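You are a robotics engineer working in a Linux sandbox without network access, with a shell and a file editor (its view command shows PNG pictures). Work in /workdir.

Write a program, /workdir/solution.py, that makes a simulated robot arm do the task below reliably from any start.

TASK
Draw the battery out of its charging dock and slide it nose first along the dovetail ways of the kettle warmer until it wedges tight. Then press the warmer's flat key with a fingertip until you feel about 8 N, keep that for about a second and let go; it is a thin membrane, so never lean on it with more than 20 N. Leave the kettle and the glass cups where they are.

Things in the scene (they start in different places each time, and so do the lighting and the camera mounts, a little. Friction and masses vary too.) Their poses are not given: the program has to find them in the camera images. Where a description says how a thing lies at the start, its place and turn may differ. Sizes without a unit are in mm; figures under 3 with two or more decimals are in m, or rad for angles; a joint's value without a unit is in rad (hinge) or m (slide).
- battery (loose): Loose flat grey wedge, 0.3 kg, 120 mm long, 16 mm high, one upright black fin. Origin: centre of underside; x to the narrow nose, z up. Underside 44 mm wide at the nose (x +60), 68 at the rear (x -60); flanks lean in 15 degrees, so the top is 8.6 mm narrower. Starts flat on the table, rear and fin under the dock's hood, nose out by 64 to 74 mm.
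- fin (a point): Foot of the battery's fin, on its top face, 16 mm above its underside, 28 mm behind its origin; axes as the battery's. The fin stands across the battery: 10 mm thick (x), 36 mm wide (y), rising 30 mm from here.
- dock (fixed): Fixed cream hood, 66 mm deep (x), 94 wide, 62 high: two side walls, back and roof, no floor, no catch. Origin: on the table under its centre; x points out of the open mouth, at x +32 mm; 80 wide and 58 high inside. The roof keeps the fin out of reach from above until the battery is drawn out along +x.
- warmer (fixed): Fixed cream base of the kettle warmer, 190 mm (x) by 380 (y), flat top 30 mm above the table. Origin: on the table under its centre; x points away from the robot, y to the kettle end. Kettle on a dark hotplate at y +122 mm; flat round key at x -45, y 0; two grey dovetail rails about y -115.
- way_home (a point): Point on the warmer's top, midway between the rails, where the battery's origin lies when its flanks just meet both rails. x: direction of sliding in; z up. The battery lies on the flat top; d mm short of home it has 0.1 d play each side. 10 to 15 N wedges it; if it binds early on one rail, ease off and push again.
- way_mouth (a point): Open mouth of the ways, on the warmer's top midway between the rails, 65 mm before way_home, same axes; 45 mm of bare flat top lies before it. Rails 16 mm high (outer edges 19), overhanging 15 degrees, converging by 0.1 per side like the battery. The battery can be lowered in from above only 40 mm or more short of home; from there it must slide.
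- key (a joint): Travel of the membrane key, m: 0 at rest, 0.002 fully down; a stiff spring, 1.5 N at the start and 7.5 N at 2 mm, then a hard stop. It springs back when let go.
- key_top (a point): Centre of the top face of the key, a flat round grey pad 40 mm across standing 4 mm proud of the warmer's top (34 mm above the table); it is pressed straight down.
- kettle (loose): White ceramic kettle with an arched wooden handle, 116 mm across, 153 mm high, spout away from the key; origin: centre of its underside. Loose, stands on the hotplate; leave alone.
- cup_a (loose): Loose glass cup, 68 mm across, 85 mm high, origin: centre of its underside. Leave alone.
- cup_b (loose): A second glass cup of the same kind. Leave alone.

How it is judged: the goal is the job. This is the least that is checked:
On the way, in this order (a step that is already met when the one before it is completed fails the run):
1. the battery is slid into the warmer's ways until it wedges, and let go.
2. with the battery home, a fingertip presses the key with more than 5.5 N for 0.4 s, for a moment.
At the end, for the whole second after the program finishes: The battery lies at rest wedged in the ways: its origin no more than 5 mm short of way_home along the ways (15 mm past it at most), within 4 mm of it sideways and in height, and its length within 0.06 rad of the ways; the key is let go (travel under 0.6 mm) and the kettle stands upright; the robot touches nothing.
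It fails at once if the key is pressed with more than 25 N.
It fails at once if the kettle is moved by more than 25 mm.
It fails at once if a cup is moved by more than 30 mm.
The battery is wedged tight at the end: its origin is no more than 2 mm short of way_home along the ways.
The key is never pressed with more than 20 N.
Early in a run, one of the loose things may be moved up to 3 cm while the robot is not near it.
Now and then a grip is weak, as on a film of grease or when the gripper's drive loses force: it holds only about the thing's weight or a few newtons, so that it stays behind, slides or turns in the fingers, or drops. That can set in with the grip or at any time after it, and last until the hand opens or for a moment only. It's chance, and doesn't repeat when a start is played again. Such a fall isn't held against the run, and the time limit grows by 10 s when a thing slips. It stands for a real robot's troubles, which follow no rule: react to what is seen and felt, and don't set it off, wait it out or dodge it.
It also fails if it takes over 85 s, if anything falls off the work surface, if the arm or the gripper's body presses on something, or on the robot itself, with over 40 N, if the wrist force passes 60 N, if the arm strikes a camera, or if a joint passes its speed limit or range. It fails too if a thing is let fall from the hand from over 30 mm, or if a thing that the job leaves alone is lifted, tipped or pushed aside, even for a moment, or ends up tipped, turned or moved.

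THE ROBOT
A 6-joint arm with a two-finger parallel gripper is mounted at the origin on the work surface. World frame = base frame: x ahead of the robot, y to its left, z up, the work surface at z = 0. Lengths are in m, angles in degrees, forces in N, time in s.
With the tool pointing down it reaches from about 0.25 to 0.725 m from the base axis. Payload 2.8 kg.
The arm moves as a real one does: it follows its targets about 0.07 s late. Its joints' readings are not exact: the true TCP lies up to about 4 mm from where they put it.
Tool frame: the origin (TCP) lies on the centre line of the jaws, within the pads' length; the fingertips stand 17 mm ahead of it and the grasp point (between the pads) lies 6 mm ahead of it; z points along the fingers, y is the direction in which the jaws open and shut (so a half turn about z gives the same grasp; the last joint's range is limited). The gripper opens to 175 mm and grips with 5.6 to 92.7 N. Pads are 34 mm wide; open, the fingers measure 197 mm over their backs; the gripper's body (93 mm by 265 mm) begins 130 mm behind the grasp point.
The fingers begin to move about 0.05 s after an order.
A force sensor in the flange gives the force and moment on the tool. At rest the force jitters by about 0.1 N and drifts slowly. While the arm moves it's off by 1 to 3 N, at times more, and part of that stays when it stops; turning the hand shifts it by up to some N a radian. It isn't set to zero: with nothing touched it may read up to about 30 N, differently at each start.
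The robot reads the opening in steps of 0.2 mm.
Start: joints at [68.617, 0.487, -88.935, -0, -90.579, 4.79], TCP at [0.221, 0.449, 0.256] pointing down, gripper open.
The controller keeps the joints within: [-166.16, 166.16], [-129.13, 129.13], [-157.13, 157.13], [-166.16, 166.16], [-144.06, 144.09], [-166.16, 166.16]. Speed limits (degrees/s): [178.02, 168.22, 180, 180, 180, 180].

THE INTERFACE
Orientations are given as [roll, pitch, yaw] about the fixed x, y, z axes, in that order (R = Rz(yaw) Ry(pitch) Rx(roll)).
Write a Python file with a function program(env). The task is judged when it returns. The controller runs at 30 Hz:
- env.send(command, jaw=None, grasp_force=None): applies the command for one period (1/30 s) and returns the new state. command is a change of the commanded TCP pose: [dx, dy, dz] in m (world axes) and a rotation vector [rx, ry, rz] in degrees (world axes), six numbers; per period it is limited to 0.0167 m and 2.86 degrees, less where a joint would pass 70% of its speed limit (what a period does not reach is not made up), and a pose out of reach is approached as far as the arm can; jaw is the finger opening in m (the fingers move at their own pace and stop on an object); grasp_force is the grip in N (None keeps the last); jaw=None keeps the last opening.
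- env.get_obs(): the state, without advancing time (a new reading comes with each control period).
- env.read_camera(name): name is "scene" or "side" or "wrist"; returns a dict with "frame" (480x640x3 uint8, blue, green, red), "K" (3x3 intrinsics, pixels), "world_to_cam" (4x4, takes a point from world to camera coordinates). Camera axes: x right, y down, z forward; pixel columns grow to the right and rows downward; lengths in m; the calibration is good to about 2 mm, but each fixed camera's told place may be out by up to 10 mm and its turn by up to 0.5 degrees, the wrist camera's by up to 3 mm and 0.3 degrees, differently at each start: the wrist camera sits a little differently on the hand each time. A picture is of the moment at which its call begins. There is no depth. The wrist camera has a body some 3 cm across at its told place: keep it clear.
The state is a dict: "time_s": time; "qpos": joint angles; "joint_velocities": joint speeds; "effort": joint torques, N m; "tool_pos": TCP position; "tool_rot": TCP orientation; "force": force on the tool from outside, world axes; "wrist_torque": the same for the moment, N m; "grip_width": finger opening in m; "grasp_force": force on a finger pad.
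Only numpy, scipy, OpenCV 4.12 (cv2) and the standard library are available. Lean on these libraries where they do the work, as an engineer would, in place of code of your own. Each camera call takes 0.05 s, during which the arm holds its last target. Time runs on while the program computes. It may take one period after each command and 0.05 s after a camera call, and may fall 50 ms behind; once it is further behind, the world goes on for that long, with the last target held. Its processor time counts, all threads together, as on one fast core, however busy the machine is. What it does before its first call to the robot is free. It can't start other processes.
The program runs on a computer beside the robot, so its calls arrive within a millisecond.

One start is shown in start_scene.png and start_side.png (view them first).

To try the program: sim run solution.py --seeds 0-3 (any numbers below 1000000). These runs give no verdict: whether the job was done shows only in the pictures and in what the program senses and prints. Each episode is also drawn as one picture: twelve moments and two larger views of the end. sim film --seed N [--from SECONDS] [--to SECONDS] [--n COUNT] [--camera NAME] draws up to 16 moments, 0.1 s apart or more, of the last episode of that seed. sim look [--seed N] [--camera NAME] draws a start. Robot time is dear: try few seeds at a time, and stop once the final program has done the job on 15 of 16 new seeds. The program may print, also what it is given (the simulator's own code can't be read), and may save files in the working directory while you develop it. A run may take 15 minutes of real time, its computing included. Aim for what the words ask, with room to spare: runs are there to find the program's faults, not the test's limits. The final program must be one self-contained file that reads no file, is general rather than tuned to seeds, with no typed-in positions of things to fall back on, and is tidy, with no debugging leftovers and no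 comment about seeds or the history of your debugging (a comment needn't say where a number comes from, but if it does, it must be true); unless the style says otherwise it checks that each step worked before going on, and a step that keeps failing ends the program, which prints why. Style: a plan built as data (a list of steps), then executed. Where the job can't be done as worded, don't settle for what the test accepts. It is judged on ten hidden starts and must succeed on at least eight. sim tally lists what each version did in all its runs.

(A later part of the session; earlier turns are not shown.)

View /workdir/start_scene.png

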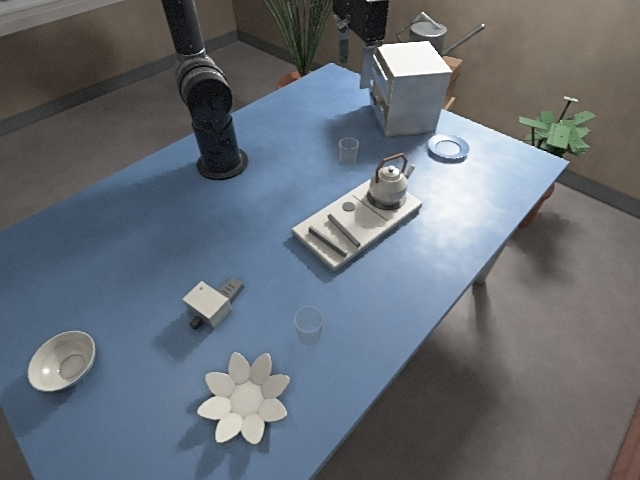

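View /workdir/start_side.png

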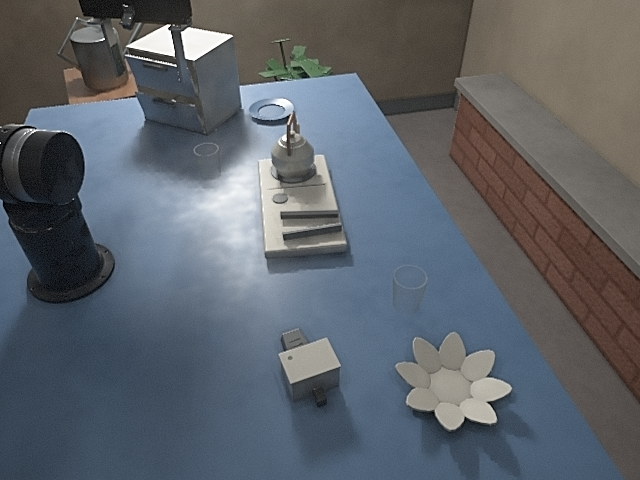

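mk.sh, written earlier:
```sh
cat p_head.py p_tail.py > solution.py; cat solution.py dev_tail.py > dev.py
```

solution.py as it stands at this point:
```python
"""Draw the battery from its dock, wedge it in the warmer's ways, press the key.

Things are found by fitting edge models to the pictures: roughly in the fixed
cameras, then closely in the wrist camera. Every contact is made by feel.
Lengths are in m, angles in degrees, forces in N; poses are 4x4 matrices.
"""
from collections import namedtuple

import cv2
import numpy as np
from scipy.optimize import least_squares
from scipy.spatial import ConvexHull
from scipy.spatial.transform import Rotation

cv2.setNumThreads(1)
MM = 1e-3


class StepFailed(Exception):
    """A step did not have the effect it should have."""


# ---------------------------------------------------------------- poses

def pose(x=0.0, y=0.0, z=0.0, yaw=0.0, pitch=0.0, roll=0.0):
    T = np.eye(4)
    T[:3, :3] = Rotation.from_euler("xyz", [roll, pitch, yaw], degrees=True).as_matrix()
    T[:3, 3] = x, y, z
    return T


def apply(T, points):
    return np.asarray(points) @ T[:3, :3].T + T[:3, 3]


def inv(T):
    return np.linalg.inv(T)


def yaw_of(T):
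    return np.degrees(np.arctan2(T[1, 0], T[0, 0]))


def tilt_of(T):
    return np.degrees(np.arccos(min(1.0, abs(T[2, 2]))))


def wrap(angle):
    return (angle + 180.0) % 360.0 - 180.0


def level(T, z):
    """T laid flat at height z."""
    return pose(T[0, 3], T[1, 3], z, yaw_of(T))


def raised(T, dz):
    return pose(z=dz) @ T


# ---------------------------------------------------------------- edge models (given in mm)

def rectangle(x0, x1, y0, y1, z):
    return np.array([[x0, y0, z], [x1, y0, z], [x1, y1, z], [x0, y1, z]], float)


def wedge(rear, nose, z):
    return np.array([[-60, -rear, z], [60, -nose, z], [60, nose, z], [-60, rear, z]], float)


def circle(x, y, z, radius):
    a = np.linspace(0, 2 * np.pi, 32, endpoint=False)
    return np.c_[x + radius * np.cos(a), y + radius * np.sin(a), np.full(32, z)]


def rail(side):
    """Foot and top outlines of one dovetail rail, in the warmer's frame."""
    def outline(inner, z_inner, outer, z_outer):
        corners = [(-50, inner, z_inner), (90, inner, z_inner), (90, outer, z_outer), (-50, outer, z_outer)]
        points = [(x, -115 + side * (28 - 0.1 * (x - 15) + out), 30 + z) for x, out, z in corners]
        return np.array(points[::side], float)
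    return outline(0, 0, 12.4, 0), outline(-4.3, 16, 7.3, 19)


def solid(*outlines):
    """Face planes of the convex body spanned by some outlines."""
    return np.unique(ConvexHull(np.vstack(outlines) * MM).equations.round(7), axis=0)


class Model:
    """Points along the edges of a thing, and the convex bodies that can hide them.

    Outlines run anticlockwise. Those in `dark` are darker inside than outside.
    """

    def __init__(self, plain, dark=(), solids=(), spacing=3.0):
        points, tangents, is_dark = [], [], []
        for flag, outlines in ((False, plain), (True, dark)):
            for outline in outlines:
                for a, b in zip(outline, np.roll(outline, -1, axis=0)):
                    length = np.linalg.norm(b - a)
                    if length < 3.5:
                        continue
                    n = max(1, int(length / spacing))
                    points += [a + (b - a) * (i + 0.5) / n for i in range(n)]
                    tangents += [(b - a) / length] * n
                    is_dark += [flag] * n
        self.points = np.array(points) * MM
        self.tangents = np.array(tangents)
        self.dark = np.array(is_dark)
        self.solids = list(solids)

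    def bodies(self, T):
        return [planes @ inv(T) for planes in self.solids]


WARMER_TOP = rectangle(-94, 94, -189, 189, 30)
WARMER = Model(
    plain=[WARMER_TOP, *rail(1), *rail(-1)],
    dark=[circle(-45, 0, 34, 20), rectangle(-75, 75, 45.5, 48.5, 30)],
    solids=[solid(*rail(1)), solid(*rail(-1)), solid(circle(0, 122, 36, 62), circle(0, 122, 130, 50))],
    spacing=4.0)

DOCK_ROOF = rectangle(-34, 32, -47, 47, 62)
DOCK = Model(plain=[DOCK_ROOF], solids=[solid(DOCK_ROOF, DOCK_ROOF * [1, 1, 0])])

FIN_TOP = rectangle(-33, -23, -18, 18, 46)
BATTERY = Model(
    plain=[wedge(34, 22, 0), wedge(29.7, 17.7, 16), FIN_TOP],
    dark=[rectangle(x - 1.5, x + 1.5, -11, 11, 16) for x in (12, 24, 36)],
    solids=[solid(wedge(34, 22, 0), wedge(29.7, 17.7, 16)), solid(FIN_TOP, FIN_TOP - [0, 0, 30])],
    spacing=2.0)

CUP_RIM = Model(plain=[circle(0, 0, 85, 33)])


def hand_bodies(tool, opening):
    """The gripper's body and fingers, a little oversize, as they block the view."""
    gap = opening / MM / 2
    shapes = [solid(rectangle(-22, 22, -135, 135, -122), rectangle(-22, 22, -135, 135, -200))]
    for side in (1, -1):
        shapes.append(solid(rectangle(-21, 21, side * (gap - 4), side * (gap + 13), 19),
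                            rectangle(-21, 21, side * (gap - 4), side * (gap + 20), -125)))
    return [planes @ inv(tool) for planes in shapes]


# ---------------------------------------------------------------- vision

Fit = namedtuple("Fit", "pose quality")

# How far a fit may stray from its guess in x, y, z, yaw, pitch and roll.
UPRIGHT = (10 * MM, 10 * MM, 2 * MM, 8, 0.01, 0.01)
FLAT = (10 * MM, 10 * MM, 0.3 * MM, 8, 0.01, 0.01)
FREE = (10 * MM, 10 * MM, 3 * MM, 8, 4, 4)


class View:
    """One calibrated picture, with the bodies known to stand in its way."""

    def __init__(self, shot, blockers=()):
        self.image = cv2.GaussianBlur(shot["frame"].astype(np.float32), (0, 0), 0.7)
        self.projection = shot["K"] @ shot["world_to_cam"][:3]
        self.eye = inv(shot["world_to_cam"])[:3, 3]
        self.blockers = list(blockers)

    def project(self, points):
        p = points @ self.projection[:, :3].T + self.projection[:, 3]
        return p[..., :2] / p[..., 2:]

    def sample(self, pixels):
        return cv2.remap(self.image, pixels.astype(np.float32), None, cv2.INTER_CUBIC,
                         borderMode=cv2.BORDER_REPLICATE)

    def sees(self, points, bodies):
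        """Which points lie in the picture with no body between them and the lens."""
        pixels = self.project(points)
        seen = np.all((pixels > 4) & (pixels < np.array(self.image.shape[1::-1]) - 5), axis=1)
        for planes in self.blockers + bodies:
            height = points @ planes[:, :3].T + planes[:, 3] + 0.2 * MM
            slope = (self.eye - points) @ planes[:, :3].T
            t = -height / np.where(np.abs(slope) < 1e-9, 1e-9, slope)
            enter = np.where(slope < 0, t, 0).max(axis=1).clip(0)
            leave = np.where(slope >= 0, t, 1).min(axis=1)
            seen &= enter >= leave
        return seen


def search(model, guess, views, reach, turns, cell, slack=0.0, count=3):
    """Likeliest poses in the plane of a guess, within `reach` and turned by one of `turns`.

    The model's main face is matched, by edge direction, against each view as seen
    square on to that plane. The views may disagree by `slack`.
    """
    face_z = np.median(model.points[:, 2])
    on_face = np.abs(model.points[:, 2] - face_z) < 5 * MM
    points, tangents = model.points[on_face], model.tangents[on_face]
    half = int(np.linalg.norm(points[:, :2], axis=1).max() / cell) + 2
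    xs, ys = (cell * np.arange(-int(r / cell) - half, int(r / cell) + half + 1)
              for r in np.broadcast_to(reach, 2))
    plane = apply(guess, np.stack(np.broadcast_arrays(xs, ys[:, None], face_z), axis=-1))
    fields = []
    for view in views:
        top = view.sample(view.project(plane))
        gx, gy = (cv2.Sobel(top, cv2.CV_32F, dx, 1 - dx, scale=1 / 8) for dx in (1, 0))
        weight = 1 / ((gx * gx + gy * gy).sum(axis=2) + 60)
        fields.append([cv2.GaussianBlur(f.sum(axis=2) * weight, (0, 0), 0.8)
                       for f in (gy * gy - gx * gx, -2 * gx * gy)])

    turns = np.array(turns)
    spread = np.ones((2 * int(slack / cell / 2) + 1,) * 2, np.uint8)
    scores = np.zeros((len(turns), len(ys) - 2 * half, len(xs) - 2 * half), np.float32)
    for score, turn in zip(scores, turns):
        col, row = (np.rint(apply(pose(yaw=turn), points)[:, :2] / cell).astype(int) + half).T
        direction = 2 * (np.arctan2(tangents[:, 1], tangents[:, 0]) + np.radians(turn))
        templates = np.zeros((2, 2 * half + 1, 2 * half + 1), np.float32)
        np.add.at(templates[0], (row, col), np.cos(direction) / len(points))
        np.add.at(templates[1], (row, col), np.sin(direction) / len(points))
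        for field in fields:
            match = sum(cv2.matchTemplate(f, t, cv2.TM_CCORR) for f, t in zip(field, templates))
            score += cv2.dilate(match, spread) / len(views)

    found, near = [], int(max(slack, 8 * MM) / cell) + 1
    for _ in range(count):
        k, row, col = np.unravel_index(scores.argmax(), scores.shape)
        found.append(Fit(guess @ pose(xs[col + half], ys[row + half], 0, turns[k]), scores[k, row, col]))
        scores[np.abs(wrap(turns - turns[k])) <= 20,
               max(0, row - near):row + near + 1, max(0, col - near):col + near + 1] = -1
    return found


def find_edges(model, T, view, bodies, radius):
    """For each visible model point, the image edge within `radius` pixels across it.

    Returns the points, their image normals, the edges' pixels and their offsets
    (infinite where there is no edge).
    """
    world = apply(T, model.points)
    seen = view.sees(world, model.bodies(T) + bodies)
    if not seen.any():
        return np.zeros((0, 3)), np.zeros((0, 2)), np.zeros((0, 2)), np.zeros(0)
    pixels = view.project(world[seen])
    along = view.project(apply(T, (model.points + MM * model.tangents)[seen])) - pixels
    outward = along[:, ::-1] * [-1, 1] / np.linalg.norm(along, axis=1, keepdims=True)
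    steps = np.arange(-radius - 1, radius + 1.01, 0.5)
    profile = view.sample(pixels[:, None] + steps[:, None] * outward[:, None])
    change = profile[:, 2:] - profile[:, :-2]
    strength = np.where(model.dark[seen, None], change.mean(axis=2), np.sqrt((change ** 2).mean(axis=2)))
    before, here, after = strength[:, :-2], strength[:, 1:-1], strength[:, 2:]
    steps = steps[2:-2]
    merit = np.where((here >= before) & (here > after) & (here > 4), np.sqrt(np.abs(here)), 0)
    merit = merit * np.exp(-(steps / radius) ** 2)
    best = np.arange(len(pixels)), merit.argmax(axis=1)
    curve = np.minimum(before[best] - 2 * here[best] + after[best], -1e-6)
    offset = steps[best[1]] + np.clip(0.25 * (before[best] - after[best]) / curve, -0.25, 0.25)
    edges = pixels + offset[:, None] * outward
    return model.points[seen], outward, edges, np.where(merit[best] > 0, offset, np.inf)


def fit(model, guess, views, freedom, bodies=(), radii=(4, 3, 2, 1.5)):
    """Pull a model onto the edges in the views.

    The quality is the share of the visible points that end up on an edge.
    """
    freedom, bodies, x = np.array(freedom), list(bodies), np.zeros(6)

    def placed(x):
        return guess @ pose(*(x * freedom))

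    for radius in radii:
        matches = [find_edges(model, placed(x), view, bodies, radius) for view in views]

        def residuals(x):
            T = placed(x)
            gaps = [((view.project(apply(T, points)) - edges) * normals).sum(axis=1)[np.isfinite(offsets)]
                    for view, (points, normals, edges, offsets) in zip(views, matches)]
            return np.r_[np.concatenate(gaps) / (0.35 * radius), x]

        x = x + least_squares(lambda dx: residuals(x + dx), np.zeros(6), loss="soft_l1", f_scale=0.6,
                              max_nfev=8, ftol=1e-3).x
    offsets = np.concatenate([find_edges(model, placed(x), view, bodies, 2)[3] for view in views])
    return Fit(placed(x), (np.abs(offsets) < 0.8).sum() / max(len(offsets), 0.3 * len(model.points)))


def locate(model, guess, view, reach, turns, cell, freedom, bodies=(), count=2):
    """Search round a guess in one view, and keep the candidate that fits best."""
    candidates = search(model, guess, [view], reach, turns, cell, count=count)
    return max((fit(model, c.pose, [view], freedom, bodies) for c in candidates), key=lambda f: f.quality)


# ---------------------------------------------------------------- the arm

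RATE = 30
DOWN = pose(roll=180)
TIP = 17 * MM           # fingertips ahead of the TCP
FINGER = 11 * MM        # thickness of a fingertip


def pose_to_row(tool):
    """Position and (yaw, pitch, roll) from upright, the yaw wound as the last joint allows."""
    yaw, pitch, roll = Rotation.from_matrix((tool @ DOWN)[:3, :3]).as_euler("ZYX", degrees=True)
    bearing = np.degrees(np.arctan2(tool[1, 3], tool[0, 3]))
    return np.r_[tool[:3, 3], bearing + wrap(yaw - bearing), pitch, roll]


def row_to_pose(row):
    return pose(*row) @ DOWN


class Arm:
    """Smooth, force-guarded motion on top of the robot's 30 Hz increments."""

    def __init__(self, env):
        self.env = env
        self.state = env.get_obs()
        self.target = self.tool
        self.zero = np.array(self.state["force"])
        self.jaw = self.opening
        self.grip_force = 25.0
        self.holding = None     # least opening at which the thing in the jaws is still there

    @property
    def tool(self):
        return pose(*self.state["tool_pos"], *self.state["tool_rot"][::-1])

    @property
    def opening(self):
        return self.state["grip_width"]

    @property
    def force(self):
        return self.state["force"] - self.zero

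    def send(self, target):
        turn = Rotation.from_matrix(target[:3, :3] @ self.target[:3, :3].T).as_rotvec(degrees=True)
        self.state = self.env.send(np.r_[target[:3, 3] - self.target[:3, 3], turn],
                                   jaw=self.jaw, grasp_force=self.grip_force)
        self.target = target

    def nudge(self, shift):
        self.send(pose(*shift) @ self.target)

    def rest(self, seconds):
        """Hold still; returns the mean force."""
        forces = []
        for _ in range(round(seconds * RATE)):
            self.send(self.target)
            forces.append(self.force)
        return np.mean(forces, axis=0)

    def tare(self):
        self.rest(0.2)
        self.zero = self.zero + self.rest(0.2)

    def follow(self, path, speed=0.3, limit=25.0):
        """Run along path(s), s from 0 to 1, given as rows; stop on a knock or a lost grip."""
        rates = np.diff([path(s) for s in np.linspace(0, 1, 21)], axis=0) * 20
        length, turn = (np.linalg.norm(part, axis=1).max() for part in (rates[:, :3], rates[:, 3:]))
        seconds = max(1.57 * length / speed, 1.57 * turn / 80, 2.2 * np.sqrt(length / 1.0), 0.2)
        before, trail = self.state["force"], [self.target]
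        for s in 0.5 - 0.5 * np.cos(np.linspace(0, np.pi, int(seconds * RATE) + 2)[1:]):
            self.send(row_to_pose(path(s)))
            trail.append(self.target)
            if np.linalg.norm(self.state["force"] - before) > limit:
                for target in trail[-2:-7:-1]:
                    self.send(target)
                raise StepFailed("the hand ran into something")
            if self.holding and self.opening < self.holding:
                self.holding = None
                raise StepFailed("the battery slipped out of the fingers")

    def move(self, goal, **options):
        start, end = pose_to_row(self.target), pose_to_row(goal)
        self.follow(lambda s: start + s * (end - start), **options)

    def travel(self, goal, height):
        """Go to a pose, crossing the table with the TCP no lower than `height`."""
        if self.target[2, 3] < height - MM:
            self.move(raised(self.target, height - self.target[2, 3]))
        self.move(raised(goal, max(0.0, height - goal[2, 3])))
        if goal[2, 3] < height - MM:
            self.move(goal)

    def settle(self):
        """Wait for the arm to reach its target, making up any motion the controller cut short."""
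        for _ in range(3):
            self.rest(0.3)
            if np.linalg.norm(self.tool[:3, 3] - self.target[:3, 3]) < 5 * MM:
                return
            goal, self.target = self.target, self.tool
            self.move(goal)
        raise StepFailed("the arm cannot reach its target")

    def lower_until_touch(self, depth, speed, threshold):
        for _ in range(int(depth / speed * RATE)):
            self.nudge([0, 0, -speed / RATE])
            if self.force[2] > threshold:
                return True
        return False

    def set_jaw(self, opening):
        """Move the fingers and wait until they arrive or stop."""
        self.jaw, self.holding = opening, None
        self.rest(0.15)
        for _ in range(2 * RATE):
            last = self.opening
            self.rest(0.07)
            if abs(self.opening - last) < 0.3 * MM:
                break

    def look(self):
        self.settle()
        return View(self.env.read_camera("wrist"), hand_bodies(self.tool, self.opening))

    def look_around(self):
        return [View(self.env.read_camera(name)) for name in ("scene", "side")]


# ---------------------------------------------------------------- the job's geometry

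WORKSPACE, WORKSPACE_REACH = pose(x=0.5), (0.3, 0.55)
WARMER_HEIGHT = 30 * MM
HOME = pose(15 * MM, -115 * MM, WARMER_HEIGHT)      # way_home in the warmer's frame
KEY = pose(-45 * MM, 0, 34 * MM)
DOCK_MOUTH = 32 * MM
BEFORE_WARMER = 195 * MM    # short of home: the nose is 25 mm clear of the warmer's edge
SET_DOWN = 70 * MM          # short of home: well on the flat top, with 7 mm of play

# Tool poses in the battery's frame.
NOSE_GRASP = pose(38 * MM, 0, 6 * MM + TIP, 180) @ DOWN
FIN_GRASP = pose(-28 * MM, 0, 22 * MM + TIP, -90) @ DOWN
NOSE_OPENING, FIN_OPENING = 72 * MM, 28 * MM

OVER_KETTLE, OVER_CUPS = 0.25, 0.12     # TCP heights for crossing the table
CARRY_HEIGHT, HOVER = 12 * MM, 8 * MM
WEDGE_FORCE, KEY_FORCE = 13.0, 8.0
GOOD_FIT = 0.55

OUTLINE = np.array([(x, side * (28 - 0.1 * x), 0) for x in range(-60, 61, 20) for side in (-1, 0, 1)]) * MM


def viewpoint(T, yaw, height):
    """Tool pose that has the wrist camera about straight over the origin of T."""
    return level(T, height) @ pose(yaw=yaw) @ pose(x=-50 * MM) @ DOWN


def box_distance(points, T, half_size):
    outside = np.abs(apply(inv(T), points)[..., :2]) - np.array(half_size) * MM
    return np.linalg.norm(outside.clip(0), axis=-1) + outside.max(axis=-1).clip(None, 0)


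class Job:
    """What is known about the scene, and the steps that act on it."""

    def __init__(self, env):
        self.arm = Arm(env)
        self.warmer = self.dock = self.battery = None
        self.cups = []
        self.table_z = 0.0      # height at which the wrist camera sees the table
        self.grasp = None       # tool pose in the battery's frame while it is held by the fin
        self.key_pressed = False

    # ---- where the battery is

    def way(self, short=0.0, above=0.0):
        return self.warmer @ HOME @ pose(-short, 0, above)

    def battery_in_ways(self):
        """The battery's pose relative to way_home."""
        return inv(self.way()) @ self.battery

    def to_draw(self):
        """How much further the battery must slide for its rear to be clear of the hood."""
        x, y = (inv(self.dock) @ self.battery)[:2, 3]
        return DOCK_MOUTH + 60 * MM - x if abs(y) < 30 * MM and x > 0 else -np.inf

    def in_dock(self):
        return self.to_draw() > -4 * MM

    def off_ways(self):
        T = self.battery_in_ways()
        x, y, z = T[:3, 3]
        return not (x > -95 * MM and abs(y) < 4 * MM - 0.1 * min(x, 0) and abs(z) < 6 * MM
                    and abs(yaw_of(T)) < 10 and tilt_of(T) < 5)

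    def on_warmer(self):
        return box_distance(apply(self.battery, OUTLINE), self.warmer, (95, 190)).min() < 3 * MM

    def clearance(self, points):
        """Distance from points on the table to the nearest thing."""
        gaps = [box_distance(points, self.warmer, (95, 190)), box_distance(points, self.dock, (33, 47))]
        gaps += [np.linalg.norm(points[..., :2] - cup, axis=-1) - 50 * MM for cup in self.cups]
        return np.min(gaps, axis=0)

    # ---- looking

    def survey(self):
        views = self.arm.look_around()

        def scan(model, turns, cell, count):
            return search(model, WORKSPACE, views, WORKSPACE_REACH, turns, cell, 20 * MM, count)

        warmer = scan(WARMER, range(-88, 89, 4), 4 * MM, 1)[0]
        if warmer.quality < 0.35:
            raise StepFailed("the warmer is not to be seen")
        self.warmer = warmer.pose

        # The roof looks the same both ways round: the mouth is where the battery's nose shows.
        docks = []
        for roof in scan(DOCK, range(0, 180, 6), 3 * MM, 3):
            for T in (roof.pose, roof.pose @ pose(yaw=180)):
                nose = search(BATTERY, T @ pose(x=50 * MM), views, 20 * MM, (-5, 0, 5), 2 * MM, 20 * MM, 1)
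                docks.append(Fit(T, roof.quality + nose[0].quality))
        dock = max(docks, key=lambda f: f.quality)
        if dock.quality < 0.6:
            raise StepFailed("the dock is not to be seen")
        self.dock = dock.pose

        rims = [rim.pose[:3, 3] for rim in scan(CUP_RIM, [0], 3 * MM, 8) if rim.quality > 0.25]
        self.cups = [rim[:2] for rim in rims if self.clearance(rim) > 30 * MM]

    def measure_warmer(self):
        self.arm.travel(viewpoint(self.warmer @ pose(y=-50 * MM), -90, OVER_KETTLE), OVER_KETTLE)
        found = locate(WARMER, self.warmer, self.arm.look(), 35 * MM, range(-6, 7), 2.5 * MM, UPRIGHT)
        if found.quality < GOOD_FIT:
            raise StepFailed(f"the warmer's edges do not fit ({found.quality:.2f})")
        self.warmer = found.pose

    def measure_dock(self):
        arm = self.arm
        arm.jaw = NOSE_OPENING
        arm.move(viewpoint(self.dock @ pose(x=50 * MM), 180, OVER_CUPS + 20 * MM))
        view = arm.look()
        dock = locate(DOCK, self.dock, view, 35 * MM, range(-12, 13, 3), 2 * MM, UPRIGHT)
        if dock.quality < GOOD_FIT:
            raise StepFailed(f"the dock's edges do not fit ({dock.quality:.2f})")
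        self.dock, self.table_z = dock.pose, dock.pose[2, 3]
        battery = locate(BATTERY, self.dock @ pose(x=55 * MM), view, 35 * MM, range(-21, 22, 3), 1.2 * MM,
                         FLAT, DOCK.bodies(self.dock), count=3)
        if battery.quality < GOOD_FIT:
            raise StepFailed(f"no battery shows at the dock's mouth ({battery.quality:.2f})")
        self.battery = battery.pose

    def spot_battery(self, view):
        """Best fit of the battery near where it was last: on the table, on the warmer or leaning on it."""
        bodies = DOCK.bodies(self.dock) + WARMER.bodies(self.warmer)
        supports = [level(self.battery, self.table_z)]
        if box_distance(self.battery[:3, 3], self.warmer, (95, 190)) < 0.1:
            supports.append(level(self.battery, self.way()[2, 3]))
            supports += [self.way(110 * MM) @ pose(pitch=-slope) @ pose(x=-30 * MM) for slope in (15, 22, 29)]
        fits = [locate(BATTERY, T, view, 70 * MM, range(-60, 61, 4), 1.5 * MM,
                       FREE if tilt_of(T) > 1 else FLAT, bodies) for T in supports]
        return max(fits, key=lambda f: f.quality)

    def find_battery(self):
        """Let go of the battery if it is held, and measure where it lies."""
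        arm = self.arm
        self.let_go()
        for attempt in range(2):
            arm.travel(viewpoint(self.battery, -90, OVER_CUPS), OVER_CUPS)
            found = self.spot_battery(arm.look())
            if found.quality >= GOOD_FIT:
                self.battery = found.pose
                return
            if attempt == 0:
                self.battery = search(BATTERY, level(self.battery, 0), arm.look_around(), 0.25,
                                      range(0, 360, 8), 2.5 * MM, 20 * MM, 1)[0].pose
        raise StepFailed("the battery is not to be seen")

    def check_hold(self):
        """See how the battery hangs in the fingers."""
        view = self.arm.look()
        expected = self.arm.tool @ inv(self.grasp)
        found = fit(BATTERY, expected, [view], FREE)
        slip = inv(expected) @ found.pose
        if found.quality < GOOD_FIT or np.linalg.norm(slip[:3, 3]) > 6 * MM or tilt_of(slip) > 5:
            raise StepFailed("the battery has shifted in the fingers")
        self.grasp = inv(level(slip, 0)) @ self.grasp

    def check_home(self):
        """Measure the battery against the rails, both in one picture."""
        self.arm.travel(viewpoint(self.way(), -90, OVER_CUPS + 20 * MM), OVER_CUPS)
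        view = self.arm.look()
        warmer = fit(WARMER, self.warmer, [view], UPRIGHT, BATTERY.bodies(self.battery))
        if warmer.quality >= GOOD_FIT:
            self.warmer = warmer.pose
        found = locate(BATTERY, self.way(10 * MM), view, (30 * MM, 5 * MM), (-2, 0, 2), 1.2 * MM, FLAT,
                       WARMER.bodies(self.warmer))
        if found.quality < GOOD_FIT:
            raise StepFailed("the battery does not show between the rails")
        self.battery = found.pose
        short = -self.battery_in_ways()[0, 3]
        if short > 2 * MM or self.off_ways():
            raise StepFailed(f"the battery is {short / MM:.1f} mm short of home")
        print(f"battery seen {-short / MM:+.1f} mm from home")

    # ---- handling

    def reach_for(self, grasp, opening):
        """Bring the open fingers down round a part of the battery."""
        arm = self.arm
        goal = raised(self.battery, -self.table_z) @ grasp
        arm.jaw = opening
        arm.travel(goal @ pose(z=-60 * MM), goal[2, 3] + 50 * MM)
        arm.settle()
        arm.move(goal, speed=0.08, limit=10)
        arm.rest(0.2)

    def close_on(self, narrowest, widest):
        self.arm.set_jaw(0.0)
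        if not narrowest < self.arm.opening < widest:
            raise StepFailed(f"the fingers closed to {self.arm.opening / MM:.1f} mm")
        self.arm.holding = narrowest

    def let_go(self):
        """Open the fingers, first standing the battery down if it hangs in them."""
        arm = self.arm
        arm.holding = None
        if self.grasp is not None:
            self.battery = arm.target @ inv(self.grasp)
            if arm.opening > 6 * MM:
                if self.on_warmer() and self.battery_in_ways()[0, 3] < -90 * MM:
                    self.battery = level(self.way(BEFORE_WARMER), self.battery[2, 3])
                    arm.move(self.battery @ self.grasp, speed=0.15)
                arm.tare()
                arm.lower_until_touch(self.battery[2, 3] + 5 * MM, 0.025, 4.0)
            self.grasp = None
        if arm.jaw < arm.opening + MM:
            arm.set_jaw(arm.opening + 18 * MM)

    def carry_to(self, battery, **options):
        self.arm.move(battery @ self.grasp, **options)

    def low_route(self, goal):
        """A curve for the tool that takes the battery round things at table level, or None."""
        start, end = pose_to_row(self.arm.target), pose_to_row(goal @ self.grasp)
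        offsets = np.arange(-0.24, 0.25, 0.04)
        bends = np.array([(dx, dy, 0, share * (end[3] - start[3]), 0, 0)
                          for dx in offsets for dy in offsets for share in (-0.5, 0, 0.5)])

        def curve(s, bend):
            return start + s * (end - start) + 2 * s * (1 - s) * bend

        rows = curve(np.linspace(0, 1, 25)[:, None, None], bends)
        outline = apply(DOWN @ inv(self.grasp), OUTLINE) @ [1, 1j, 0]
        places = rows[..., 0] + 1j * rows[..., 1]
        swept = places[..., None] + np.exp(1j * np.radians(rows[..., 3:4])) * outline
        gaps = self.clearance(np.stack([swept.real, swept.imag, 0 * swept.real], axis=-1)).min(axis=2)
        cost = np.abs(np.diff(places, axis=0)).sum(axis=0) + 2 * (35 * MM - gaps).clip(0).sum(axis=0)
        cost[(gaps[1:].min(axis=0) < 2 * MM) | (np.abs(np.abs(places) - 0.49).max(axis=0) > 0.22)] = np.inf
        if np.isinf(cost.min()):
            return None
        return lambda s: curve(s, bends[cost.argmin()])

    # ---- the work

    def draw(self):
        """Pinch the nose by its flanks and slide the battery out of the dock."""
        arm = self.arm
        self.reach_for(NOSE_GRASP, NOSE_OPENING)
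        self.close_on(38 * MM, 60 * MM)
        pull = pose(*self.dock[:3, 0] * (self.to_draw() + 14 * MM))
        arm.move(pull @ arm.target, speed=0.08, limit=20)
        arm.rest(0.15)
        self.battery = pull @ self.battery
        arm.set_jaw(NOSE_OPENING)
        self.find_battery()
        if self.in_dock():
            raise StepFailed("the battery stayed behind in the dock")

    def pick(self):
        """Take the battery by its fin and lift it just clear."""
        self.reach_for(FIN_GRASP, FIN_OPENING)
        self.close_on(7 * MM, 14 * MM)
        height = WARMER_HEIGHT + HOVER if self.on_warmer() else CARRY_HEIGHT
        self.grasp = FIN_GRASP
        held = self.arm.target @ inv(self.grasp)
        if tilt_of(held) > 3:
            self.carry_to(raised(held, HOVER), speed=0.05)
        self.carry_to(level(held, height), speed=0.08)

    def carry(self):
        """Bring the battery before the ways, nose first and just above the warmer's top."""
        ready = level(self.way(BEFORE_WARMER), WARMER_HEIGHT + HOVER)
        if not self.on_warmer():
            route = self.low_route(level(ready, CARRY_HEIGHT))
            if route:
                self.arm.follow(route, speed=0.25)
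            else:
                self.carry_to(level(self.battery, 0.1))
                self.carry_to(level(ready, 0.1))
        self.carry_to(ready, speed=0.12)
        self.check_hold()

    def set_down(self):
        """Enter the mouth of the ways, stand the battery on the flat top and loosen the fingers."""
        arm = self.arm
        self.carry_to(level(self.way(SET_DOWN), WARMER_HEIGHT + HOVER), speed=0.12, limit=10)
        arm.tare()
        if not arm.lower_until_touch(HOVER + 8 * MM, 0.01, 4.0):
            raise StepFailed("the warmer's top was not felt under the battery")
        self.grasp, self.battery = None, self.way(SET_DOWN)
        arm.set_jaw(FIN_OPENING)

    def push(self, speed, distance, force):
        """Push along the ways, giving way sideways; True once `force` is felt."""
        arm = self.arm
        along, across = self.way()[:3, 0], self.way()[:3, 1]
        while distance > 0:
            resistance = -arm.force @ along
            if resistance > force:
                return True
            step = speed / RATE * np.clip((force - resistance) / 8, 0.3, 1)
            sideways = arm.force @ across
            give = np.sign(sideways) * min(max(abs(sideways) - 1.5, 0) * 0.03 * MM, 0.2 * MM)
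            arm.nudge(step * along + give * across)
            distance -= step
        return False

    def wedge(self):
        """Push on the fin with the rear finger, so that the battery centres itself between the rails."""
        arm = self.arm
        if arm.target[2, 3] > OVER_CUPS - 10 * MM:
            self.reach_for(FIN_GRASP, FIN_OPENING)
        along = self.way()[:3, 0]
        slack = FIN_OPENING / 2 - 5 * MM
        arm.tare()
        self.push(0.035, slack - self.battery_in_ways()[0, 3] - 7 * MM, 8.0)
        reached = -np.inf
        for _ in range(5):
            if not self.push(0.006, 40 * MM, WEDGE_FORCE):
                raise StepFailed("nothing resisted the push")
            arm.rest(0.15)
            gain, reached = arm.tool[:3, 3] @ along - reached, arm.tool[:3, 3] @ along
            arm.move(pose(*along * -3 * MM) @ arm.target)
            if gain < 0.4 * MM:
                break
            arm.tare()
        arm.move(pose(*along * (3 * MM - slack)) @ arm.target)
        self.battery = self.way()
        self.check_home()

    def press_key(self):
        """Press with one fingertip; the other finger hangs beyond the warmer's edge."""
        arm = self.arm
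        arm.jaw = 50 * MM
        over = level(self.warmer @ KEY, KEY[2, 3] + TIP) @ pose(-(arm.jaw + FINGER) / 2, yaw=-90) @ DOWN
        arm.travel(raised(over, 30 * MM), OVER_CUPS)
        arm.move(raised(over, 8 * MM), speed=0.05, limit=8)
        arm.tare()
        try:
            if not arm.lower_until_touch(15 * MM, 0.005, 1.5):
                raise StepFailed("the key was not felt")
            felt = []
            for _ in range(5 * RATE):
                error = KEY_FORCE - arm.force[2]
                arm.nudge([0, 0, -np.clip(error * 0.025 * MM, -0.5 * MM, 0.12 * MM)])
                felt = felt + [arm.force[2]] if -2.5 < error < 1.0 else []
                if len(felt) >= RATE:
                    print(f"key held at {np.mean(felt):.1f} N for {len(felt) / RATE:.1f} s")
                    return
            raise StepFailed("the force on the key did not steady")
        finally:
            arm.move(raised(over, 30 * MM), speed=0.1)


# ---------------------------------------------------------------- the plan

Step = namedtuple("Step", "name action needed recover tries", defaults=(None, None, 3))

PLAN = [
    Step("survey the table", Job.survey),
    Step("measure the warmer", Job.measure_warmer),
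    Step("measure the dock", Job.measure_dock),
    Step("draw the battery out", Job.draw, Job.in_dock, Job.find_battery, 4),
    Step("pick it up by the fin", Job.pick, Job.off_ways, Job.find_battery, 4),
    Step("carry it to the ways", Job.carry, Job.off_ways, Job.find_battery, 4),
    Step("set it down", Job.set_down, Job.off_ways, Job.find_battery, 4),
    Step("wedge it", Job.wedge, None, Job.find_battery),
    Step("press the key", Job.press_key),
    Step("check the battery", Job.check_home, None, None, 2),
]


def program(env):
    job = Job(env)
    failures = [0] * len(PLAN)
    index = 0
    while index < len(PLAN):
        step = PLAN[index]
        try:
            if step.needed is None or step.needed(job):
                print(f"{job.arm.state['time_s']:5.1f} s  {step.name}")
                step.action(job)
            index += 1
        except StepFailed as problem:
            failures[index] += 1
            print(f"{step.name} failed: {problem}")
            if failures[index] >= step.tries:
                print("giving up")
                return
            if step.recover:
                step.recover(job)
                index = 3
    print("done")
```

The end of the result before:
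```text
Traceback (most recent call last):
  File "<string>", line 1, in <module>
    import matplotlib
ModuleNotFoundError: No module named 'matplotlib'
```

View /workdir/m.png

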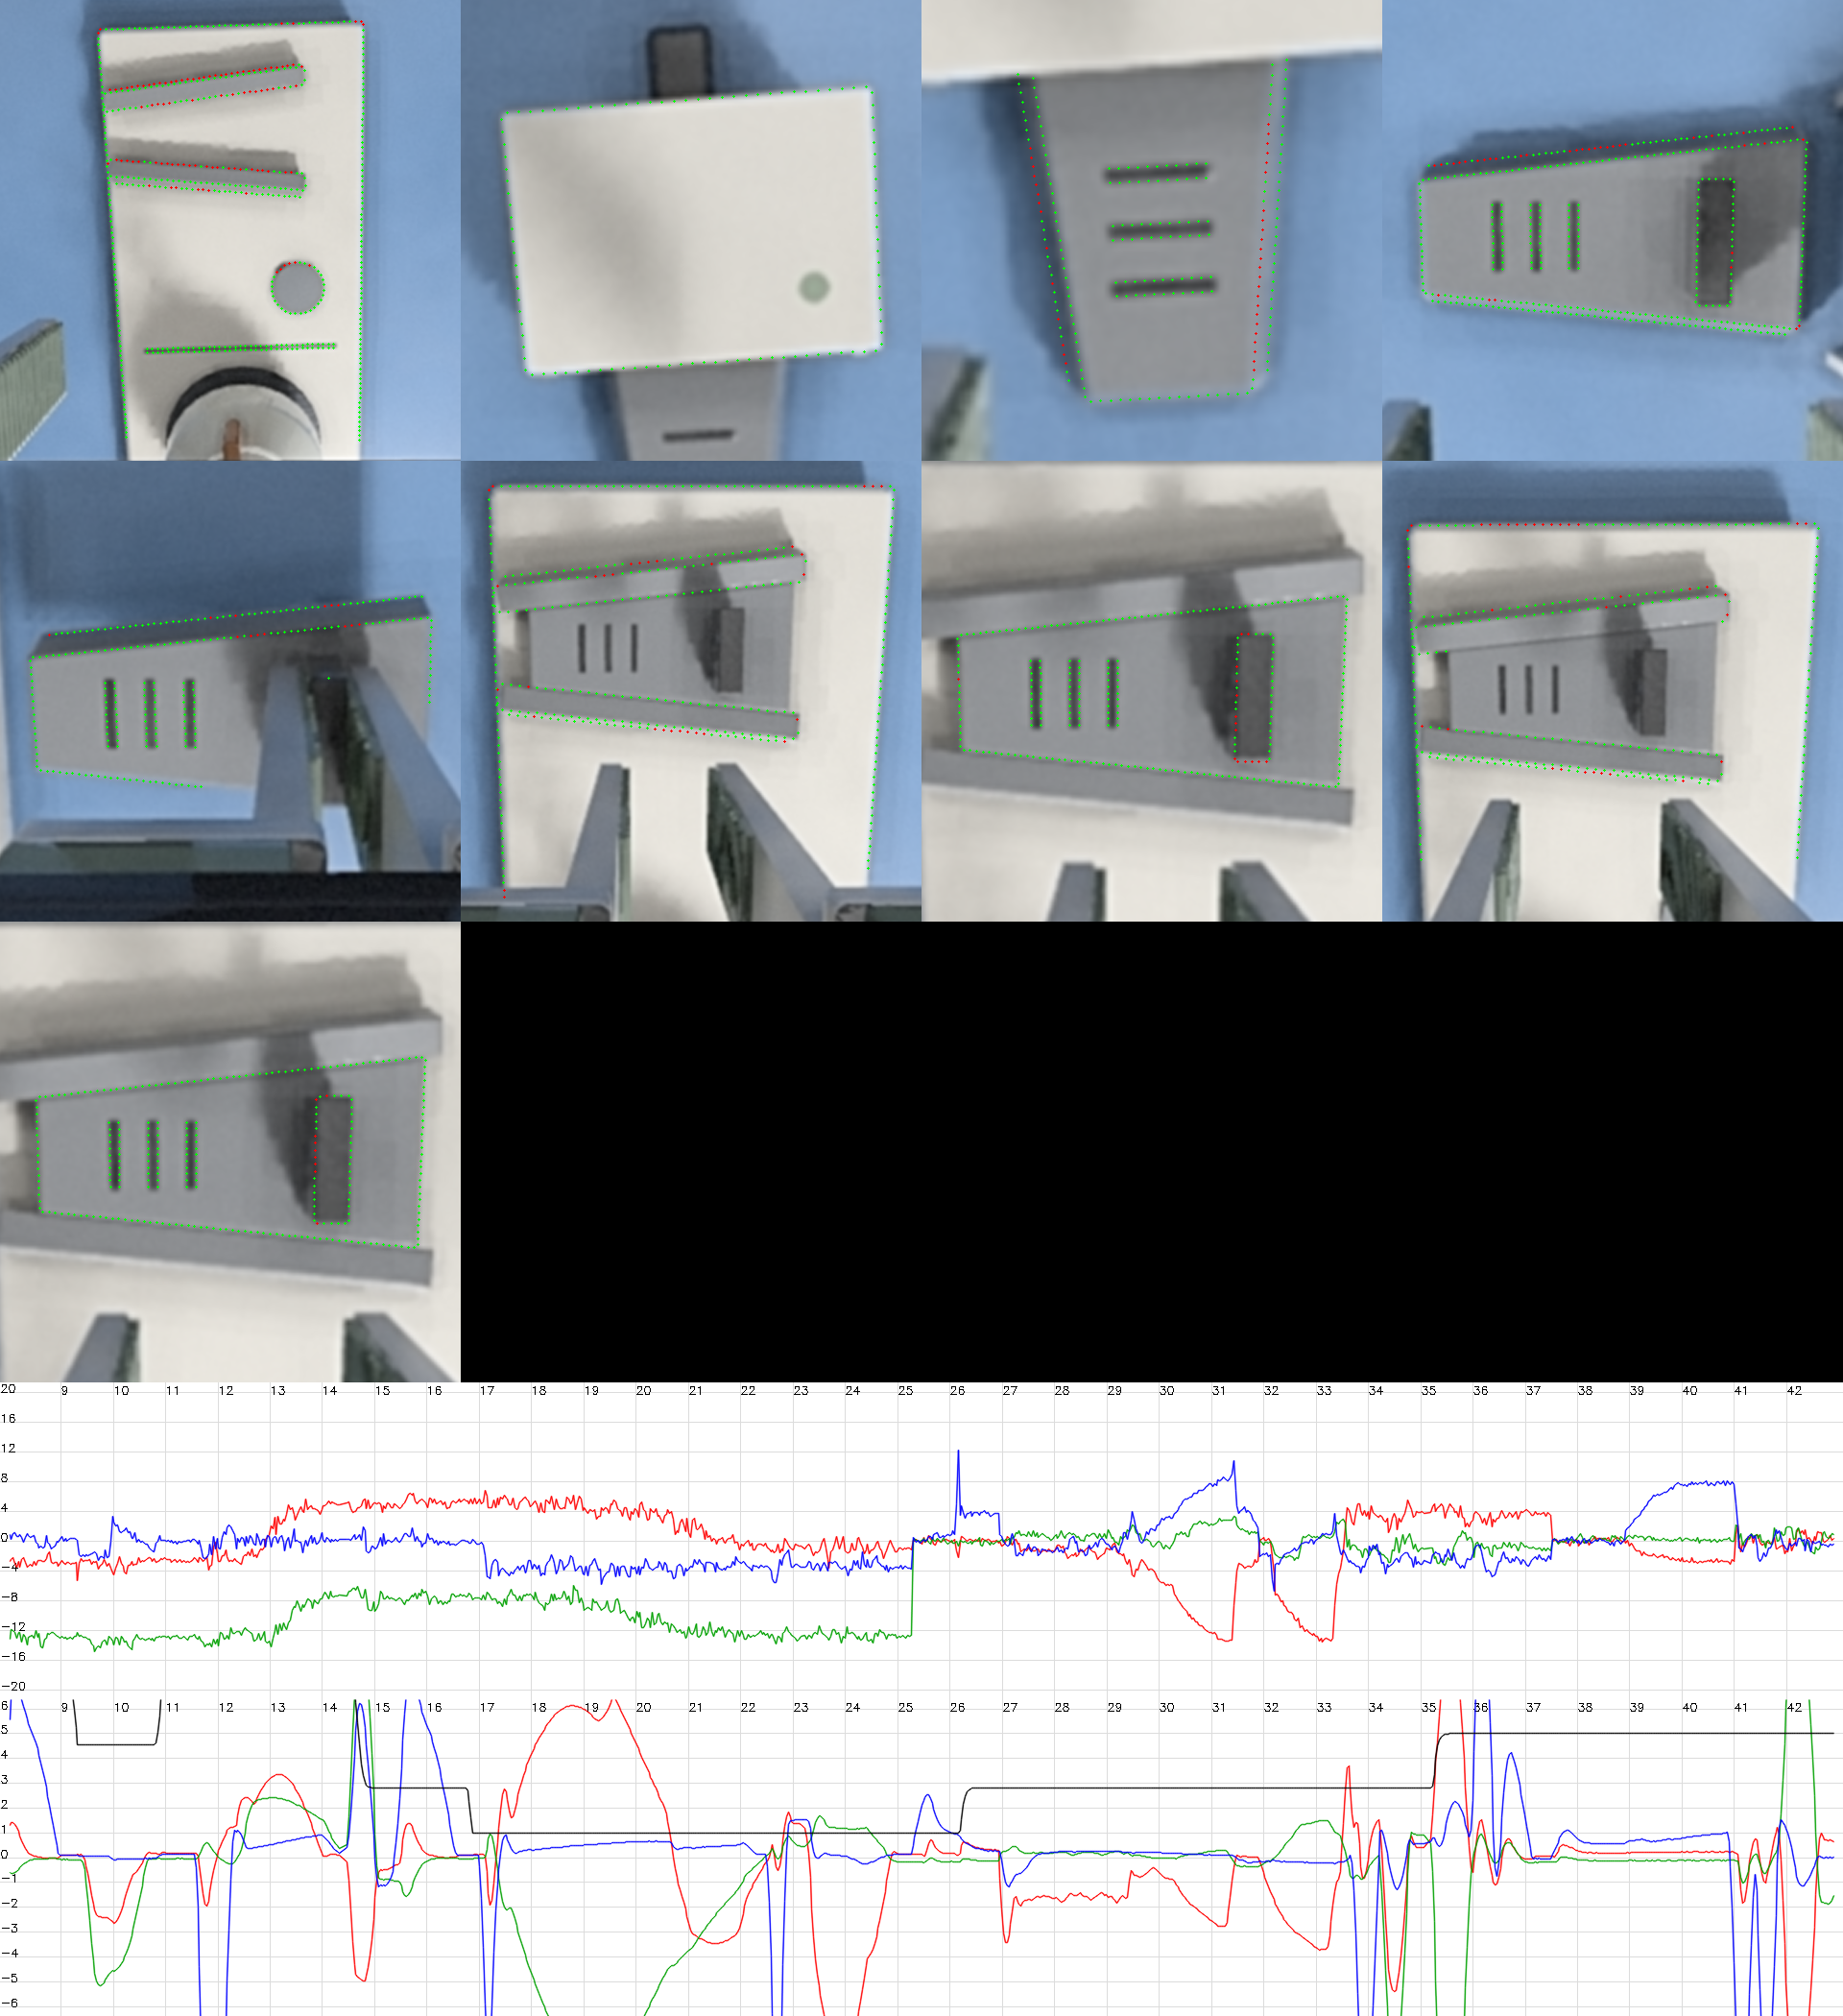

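```bash
cd /workdir; python3 - <<'E'
s=open('p_tail.py').read()
def rep(a,b):
    global s
    assert s.count(a)==1,a
    s=s.replace(a,b)
rep("self.grip_force = 25.0\n        ","")
rep("grasp_force=self.grip_force","grasp_force=GRIP_FORCE")
rep("RATE = 30\n","RATE = 30\nGRIP_FORCE = 35.0\n")
rep("12 * MM, 8 * MM\n","12 * MM, 10 * MM\n")
rep("        self.key_pressed = False\n","")
rep('''        """Let go of the battery if it is held, and measure where it lies."""''','''        """Let go of the battery if it is held, and see that it lies clear of the dock."""''')
rep('''                self.battery = found.pose
                return
''','''                self.battery = found.pose
                if self.in_dock():
                    raise StepFailed("the battery is still under the hood")
                return
''')
rep("expected = self.arm.tool @ inv(self.grasp)","expected = raised(self.arm.tool @ inv(self.grasp), self.table_z)")
rep("if arm.jaw < arm.opening + MM:","if arm.jaw == 0:")
rep('''        arm.set_jaw(NOSE_OPENING)
        self.find_battery()
        if self.in_dock():
            raise StepFailed("the battery stayed behind in the dock")
''','''        arm.set_jaw(NOSE_OPENING)
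''')
rep('''        self.carry_to(level(held, height), speed=0.08)
''','''        self.carry_to(level(held, height), speed=0.08)
        self.check_hold()
''')
a=s.index("    def push(");b=s.index("    def press_key(")
s=s[:a]+'''    def push(self, speed, distance, force):
        """Push along the ways, giving way across them; True once `force` is felt."""
        arm, axes = self.arm, self.way()[:3, :3]
        while distance > 0:
            felt = arm.force @ axes
            if -felt[0] > force:
                return True
            step = speed / RATE * np.clip((force + felt[0]) / 8, 0.3, 1)
            give = np.clip((felt[1:] - felt[1:].clip(-2, 2)) * 0.02 * MM, -0.15 * MM, 0.15 * MM)
            arm.nudge(axes @ [step, *give])
            distance -= step
        return False

    def wedge(self):
        """Push on the fin with the rear finger, so that the battery centres itself between the rails."""
        arm = self.arm
        if arm.target[2, 3] > OVER_CUPS - 10 * MM:
            self.reach_for(FIN_GRASP, FIN_OPENING)
        along = self.way()[:3, 0]
        slack = FIN_OPENING / 2 - 5 * MM
        arm.tare()
        self.push(0.035, slack - self.battery_in_ways()[0, 3] - 7 * MM, 8.0)
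        self.battery = self.way()
        reached = -np.inf
        for _ in range(5):
            if not self.push(0.008, 40 * MM, WEDGE_FORCE):
                raise StepFailed("nothing resisted the push")
            arm.rest(0.15)
            gain, reached = arm.tool[:3, 3] @ along - reached, arm.tool[:3, 3] @ along
            arm.move(pose(*along * -7 * MM) @ arm.target, speed=0.03)
            if gain < 0.5 * MM:
                break
            arm.tare()
        self.check_home()

'''+s[b:]
rep("felt = felt + [arm.force[2]] if -2.5 < error < 1.0 else []","felt = felt + [arm.force[2]] if abs(error) < 1.5 else []")
a=s.index("Step = namedtuple")
s=s[:a]+'''# A step runs if `needed` says so. When it fails, the plan goes on from the step
# named in `resume` (or repeats it), until it has failed `tries` times.
Step = namedtuple("Step", "name action needed resume tries", defaults=(None, None, 3))

DRAW, FIND = "draw the battery out", "find the battery"
PLAN = [
    Step("survey the table", Job.survey),
    Step("measure the warmer", Job.measure_warmer),
    Step("measure the dock", Job.measure_dock),
    Step(DRAW, Job.draw, needed=Job.in_dock, resume=FIND, tries=4),
    Step(FIND, Job.find_battery, resume=DRAW, tries=5),
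    Step("pick it up by the fin", Job.pick, needed=Job.off_ways, resume=FIND, tries=4),
    Step("carry it to the ways", Job.carry, needed=Job.off_ways, resume=FIND, tries=4),
    Step("set it down", Job.set_down, needed=Job.off_ways, resume=FIND, tries=4),
    Step("wedge it", Job.wedge, resume=FIND),
    Step("press the key", Job.press_key),
    Step("check the battery", Job.check_home, tries=2),
]


def program(env):
    job = Job(env)
    names = [step.name for step in PLAN]
    failures = dict.fromkeys(names, 0)
    index = 0
    while index < len(PLAN):
        step = PLAN[index]
        try:
            if step.needed is None or step.needed(job):
                print(f"{job.arm.state['time_s']:5.1f} s  {step.name}")
                step.action(job)
            index += 1
        except StepFailed as problem:
            failures[step.name] += 1
            print(f"'{step.name}' failed: {problem}")
            if failures[step.name] >= step.tries:
                print(f"giving up: '{step.name}' failed {step.tries} times")
                return
            index = names.index(step.resume or step.name)
    print("done")
'''
open('p_tail.py','w').write(s)
E
sh mk.sh; sim run dev.py --seeds 1-4
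```

```text
seed 1: ran (43.26 s, 0.54 s of it while the program computed)
  peaks (forces smoothed over 0.04 s; joint_speed as a share of its limit): {'wrist_N': 13.14, 'joint_speed': 0.47}
  printed:
      0.0 s  survey the table
      0.0 s  measure the warmer
      3.4 s  measure the dock
      6.2 s  draw the battery out
     10.8 s  find the battery
     13.6 s  pick it up by the fin
     16.8 s  carry it to the ways
     22.0 s  set it down
     25.5 s  wedge it
    battery seen -1.1 mm from home
     34.3 s  press the key
    key held at 7.9 N for 1.0 s
     40.3 s  check the battery
    battery seen -1.0 mm from home
    done
    log 27058 W [513.71 165.32   0.4   10.91] D [ 561.91 -387.11    0.9   115.61] cups [[692.0, -273.0], [317.0, 276.0]]
       (2, 'WARMER') 0.78 [513.8  166.02   0.9   10.96  -0.     0.01]
       (3, 'DOCK') 0.97 [ 561.91 -387.11    0.9   115.61   -0.      0.  ]
       (3, 'BATTERY') 0.73 [ 544.17 -351.73    0.55  115.75    0.     -0.  ]
       (4, 'BATTERY') 0.81 [ 513.24 -295.95    1.32  113.84   -0.      0.  ]
       (5, 'BATTERY') 0.95 [ 512.71 -295.34   15.47  114.49    4.19    0.88]
       (6, 'BATTERY') 0.91 [361.42  20.74  43.2    9.88  -1.71   3.09]
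       (7, 'WARMER') 0.84 [513.68 165.52   0.64  10.94  -0.     0.  ]
       (7, 'BATTERY') 0.86 [549.16  55.31  26.1   10.97  -0.     0.  ]
       (8, 'WARMER') 0.73 [513.71 165.32   0.4   10.91  -0.     0.  ]
       (8, 'BATTERY') 0.86 [549.19  55.35  25.8   10.99  -0.     0.  ]
seed 2: ran (43.81 s, 0.62 s of it while the program computed)
  peaks (forces smoothed over 0.04 s; joint_speed as a share of its limit): {'wrist_N': 13.37, 'joint_speed': 0.46}
  printed:
      0.0 s  survey the table
      0.0 s  measure the warmer
      3.8 s  measure the dock
      6.2 s  draw the battery out
     10.8 s  find the battery
     13.6 s  pick it up by the fin
     16.8 s  carry it to the ways
     22.5 s  set it down
     26.1 s  wedge it
    battery seen -0.1 mm from home
     34.7 s  press the key
    key held at 7.7 N for 1.0 s
     40.9 s  check the battery
    battery seen +0.0 mm from home
    done
    log 32473 W [610.22 116.11  -1.01  -8.77] D [ 553.88 -343.13    0.24   77.89] cups [[320.0, 348.0], [320.0, 372.0], [548.0, 498.0], [344.0, 342.0]]
       (2, 'WARMER') 0.76 [610.31 116.65  -1.14  -8.87  -0.     0.  ]
       (3, 'DOCK') 0.98 [ 553.88 -343.13    0.24   77.89    0.     -0.  ]
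       (3, 'BATTERY') 0.86 [ 561.78 -303.64    0.32   78.27   -0.     -0.  ]
       (4, 'BATTERY') 0.82 [ 573.48 -243.26    0.96   79.09   -0.     -0.  ]
       (5, 'BATTERY') 0.98 [ 572.95 -244.04   11.93   78.96   -0.44    0.22]
       (6, 'BATTERY') 0.93 [415.35  31.55  42.84  -8.51   2.62  -0.62]
       (7, 'WARMER') 0.91 [610.33 116.13  -0.78  -8.78  -0.     0.  ]
       (7, 'BATTERY') 0.96 [607.53   0.15  32.53  -8.87  -0.     0.  ]
       (8, 'WARMER') 0.91 [610.22 116.11  -1.01  -8.77  -0.    -0.  ]
       (8, 'BATTERY') 0.98 [607.52   0.14  32.33  -8.84  -0.    -0.  ]
seed 3: ran (42.88 s, 0.53 s of it while the program computed)
  peaks (forces smoothed over 0.04 s; joint_speed as a share of its limit): {'wrist_N': 13.74, 'joint_speed': 0.48}
  printed:
      0.0 s  survey the table
      0.0 s  measure the warmer
      3.5 s  measure the dock
      6.3 s  draw the battery out
     10.9 s  find the battery
     13.6 s  pick it up by the fin
     16.9 s  carry it to the ways
     21.7 s  set it down
     25.3 s  wedge it
    battery seen -0.3 mm from home
     34.0 s  press the key
    key held at 7.6 N for 1.0 s
     39.9 s  check the battery
    battery seen -0.3 mm from home
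    done
    log 9128 W [529.21 164.64   0.37   2.51] D [ 453.02 -354.33    3.19  101.77] cups [[332.0, 390.0], [356.0, 387.0], [518.0, 441.0], [725.0, -276.0]]
       (2, 'WARMER') 0.78 [529.67 165.44   0.62   2.5   -0.     0.  ]
       (3, 'DOCK') 0.98 [ 453.02 -354.33    3.19  101.77    0.     -0.  ]
       (3, 'BATTERY') 0.92 [ 444.68 -314.99    3.31  103.64   -0.      0.  ]
       (4, 'BATTERY') 0.79 [ 430.32 -253.19    3.28  103.26   -0.      0.  ]
       (5, 'BATTERY') 0.77 [ 429.38 -252.99   13.05  102.45   -0.98    1.18]
       (6, 'BATTERY') 0.93 [355.41  42.44  45.34   3.28   0.55  -1.24]
       (7, 'WARMER') 0.9 [529.24 164.46   0.47   2.52  -0.     0.  ]
       (7, 'BATTERY') 0.96 [548.96  50.23  34.08   2.6   -0.     0.  ]
       (8, 'WARMER') 0.93 [529.21 164.64   0.37   2.51  -0.     0.  ]
       (8, 'BATTERY') 0.96 [548.94  50.22  34.04   2.62  -0.     0.  ]
seed 4: ran (60.3 s, 0.78 s of it while the program computed)
  peaks (forces smoothed over 0.04 s; joint_speed as a share of its limit): {'wrist_N': 19.26, 'joint_speed': 0.48}
  printed:
      0.0 s  survey the table
      0.0 s  measure the warmer
      3.8 s  measure the dock
      7.0 s  draw the battery out
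    'draw the battery out' failed: the hand ran into something
      9.9 s  find the battery
    'find the battery' failed: the battery is still under the hood
     13.1 s  draw the battery out
    'draw the battery out' failed: the battery slipped out of the fingers
     17.8 s  find the battery
    'find the battery' failed: the battery is still under the hood
     21.0 s  draw the battery out
     26.9 s  find the battery
     29.6 s  pick it up by the fin
     32.9 s  carry it to the ways
     38.8 s  set it down
     42.4 s  wedge it
    battery seen -0.3 mm from home
     51.2 s  press the key
    key held at 7.6 N for 1.0 s
     57.4 s  check the battery
    battery seen -0.2 mm from home
    done
    log 28700 W [645.4  154.48  -2.78  -8.8 ] D [ 531.17 -442.31    0.01  105.47] cups [[296.0, 414.0], [557.0, 522.0], [533.0, 540.0], [515.0, 465.0]]
       (2, 'WARMER') 0.77 [645.92 155.43  -3.1   -8.79  -0.     0.  ]
       (3, 'DOCK') 1.0 [ 531.17 -442.31    0.01  105.47    0.      0.  ]
       (3, 'BATTERY') 0.85 [ 519.49 -404.13    0.    105.19    0.      0.  ]
       (4, 'BATTERY') 0.8 [ 519.74 -405.08    0.12  105.22   -0.      0.  ]
       (5, 'BATTERY') 0.78 [ 520.5  -408.23    0.19  106.08   -0.      0.  ]
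       (6, 'BATTERY') 0.73 [ 502.57 -340.65    0.04  105.99    0.      0.  ]
       (7, 'BATTERY') 0.79 [ 502.46 -340.37    9.83  105.68   -1.12   -0.83]
       (8, 'BATTERY') 0.93 [450.76  70.33  41.89  -8.     2.47  -1.09]
       (9, 'WARMER') 0.91 [645.47 154.49  -2.71  -8.79  -0.     0.  ]
       (9, 'BATTERY') 0.98 [642.42  38.5   30.4   -8.86  -0.     0.  ]
       (10, 'WARMER') 0.9 [645.4  154.48  -2.78  -8.8   -0.     0.  ]
       (10, 'BATTERY') 0.95 [642.4   38.46  30.57  -8.86  -0.     0.  ]
seed 1 drawn, picture: /workdir/pics/film_7_1.png
seed 2 drawn, picture: /workdir/pics/film_7_2.png
seed 3 drawn, picture: /workdir/pics/film_7_3.png
seed 4 drawn, picture: /workdir/pics/film_7_4.png
4 run
```

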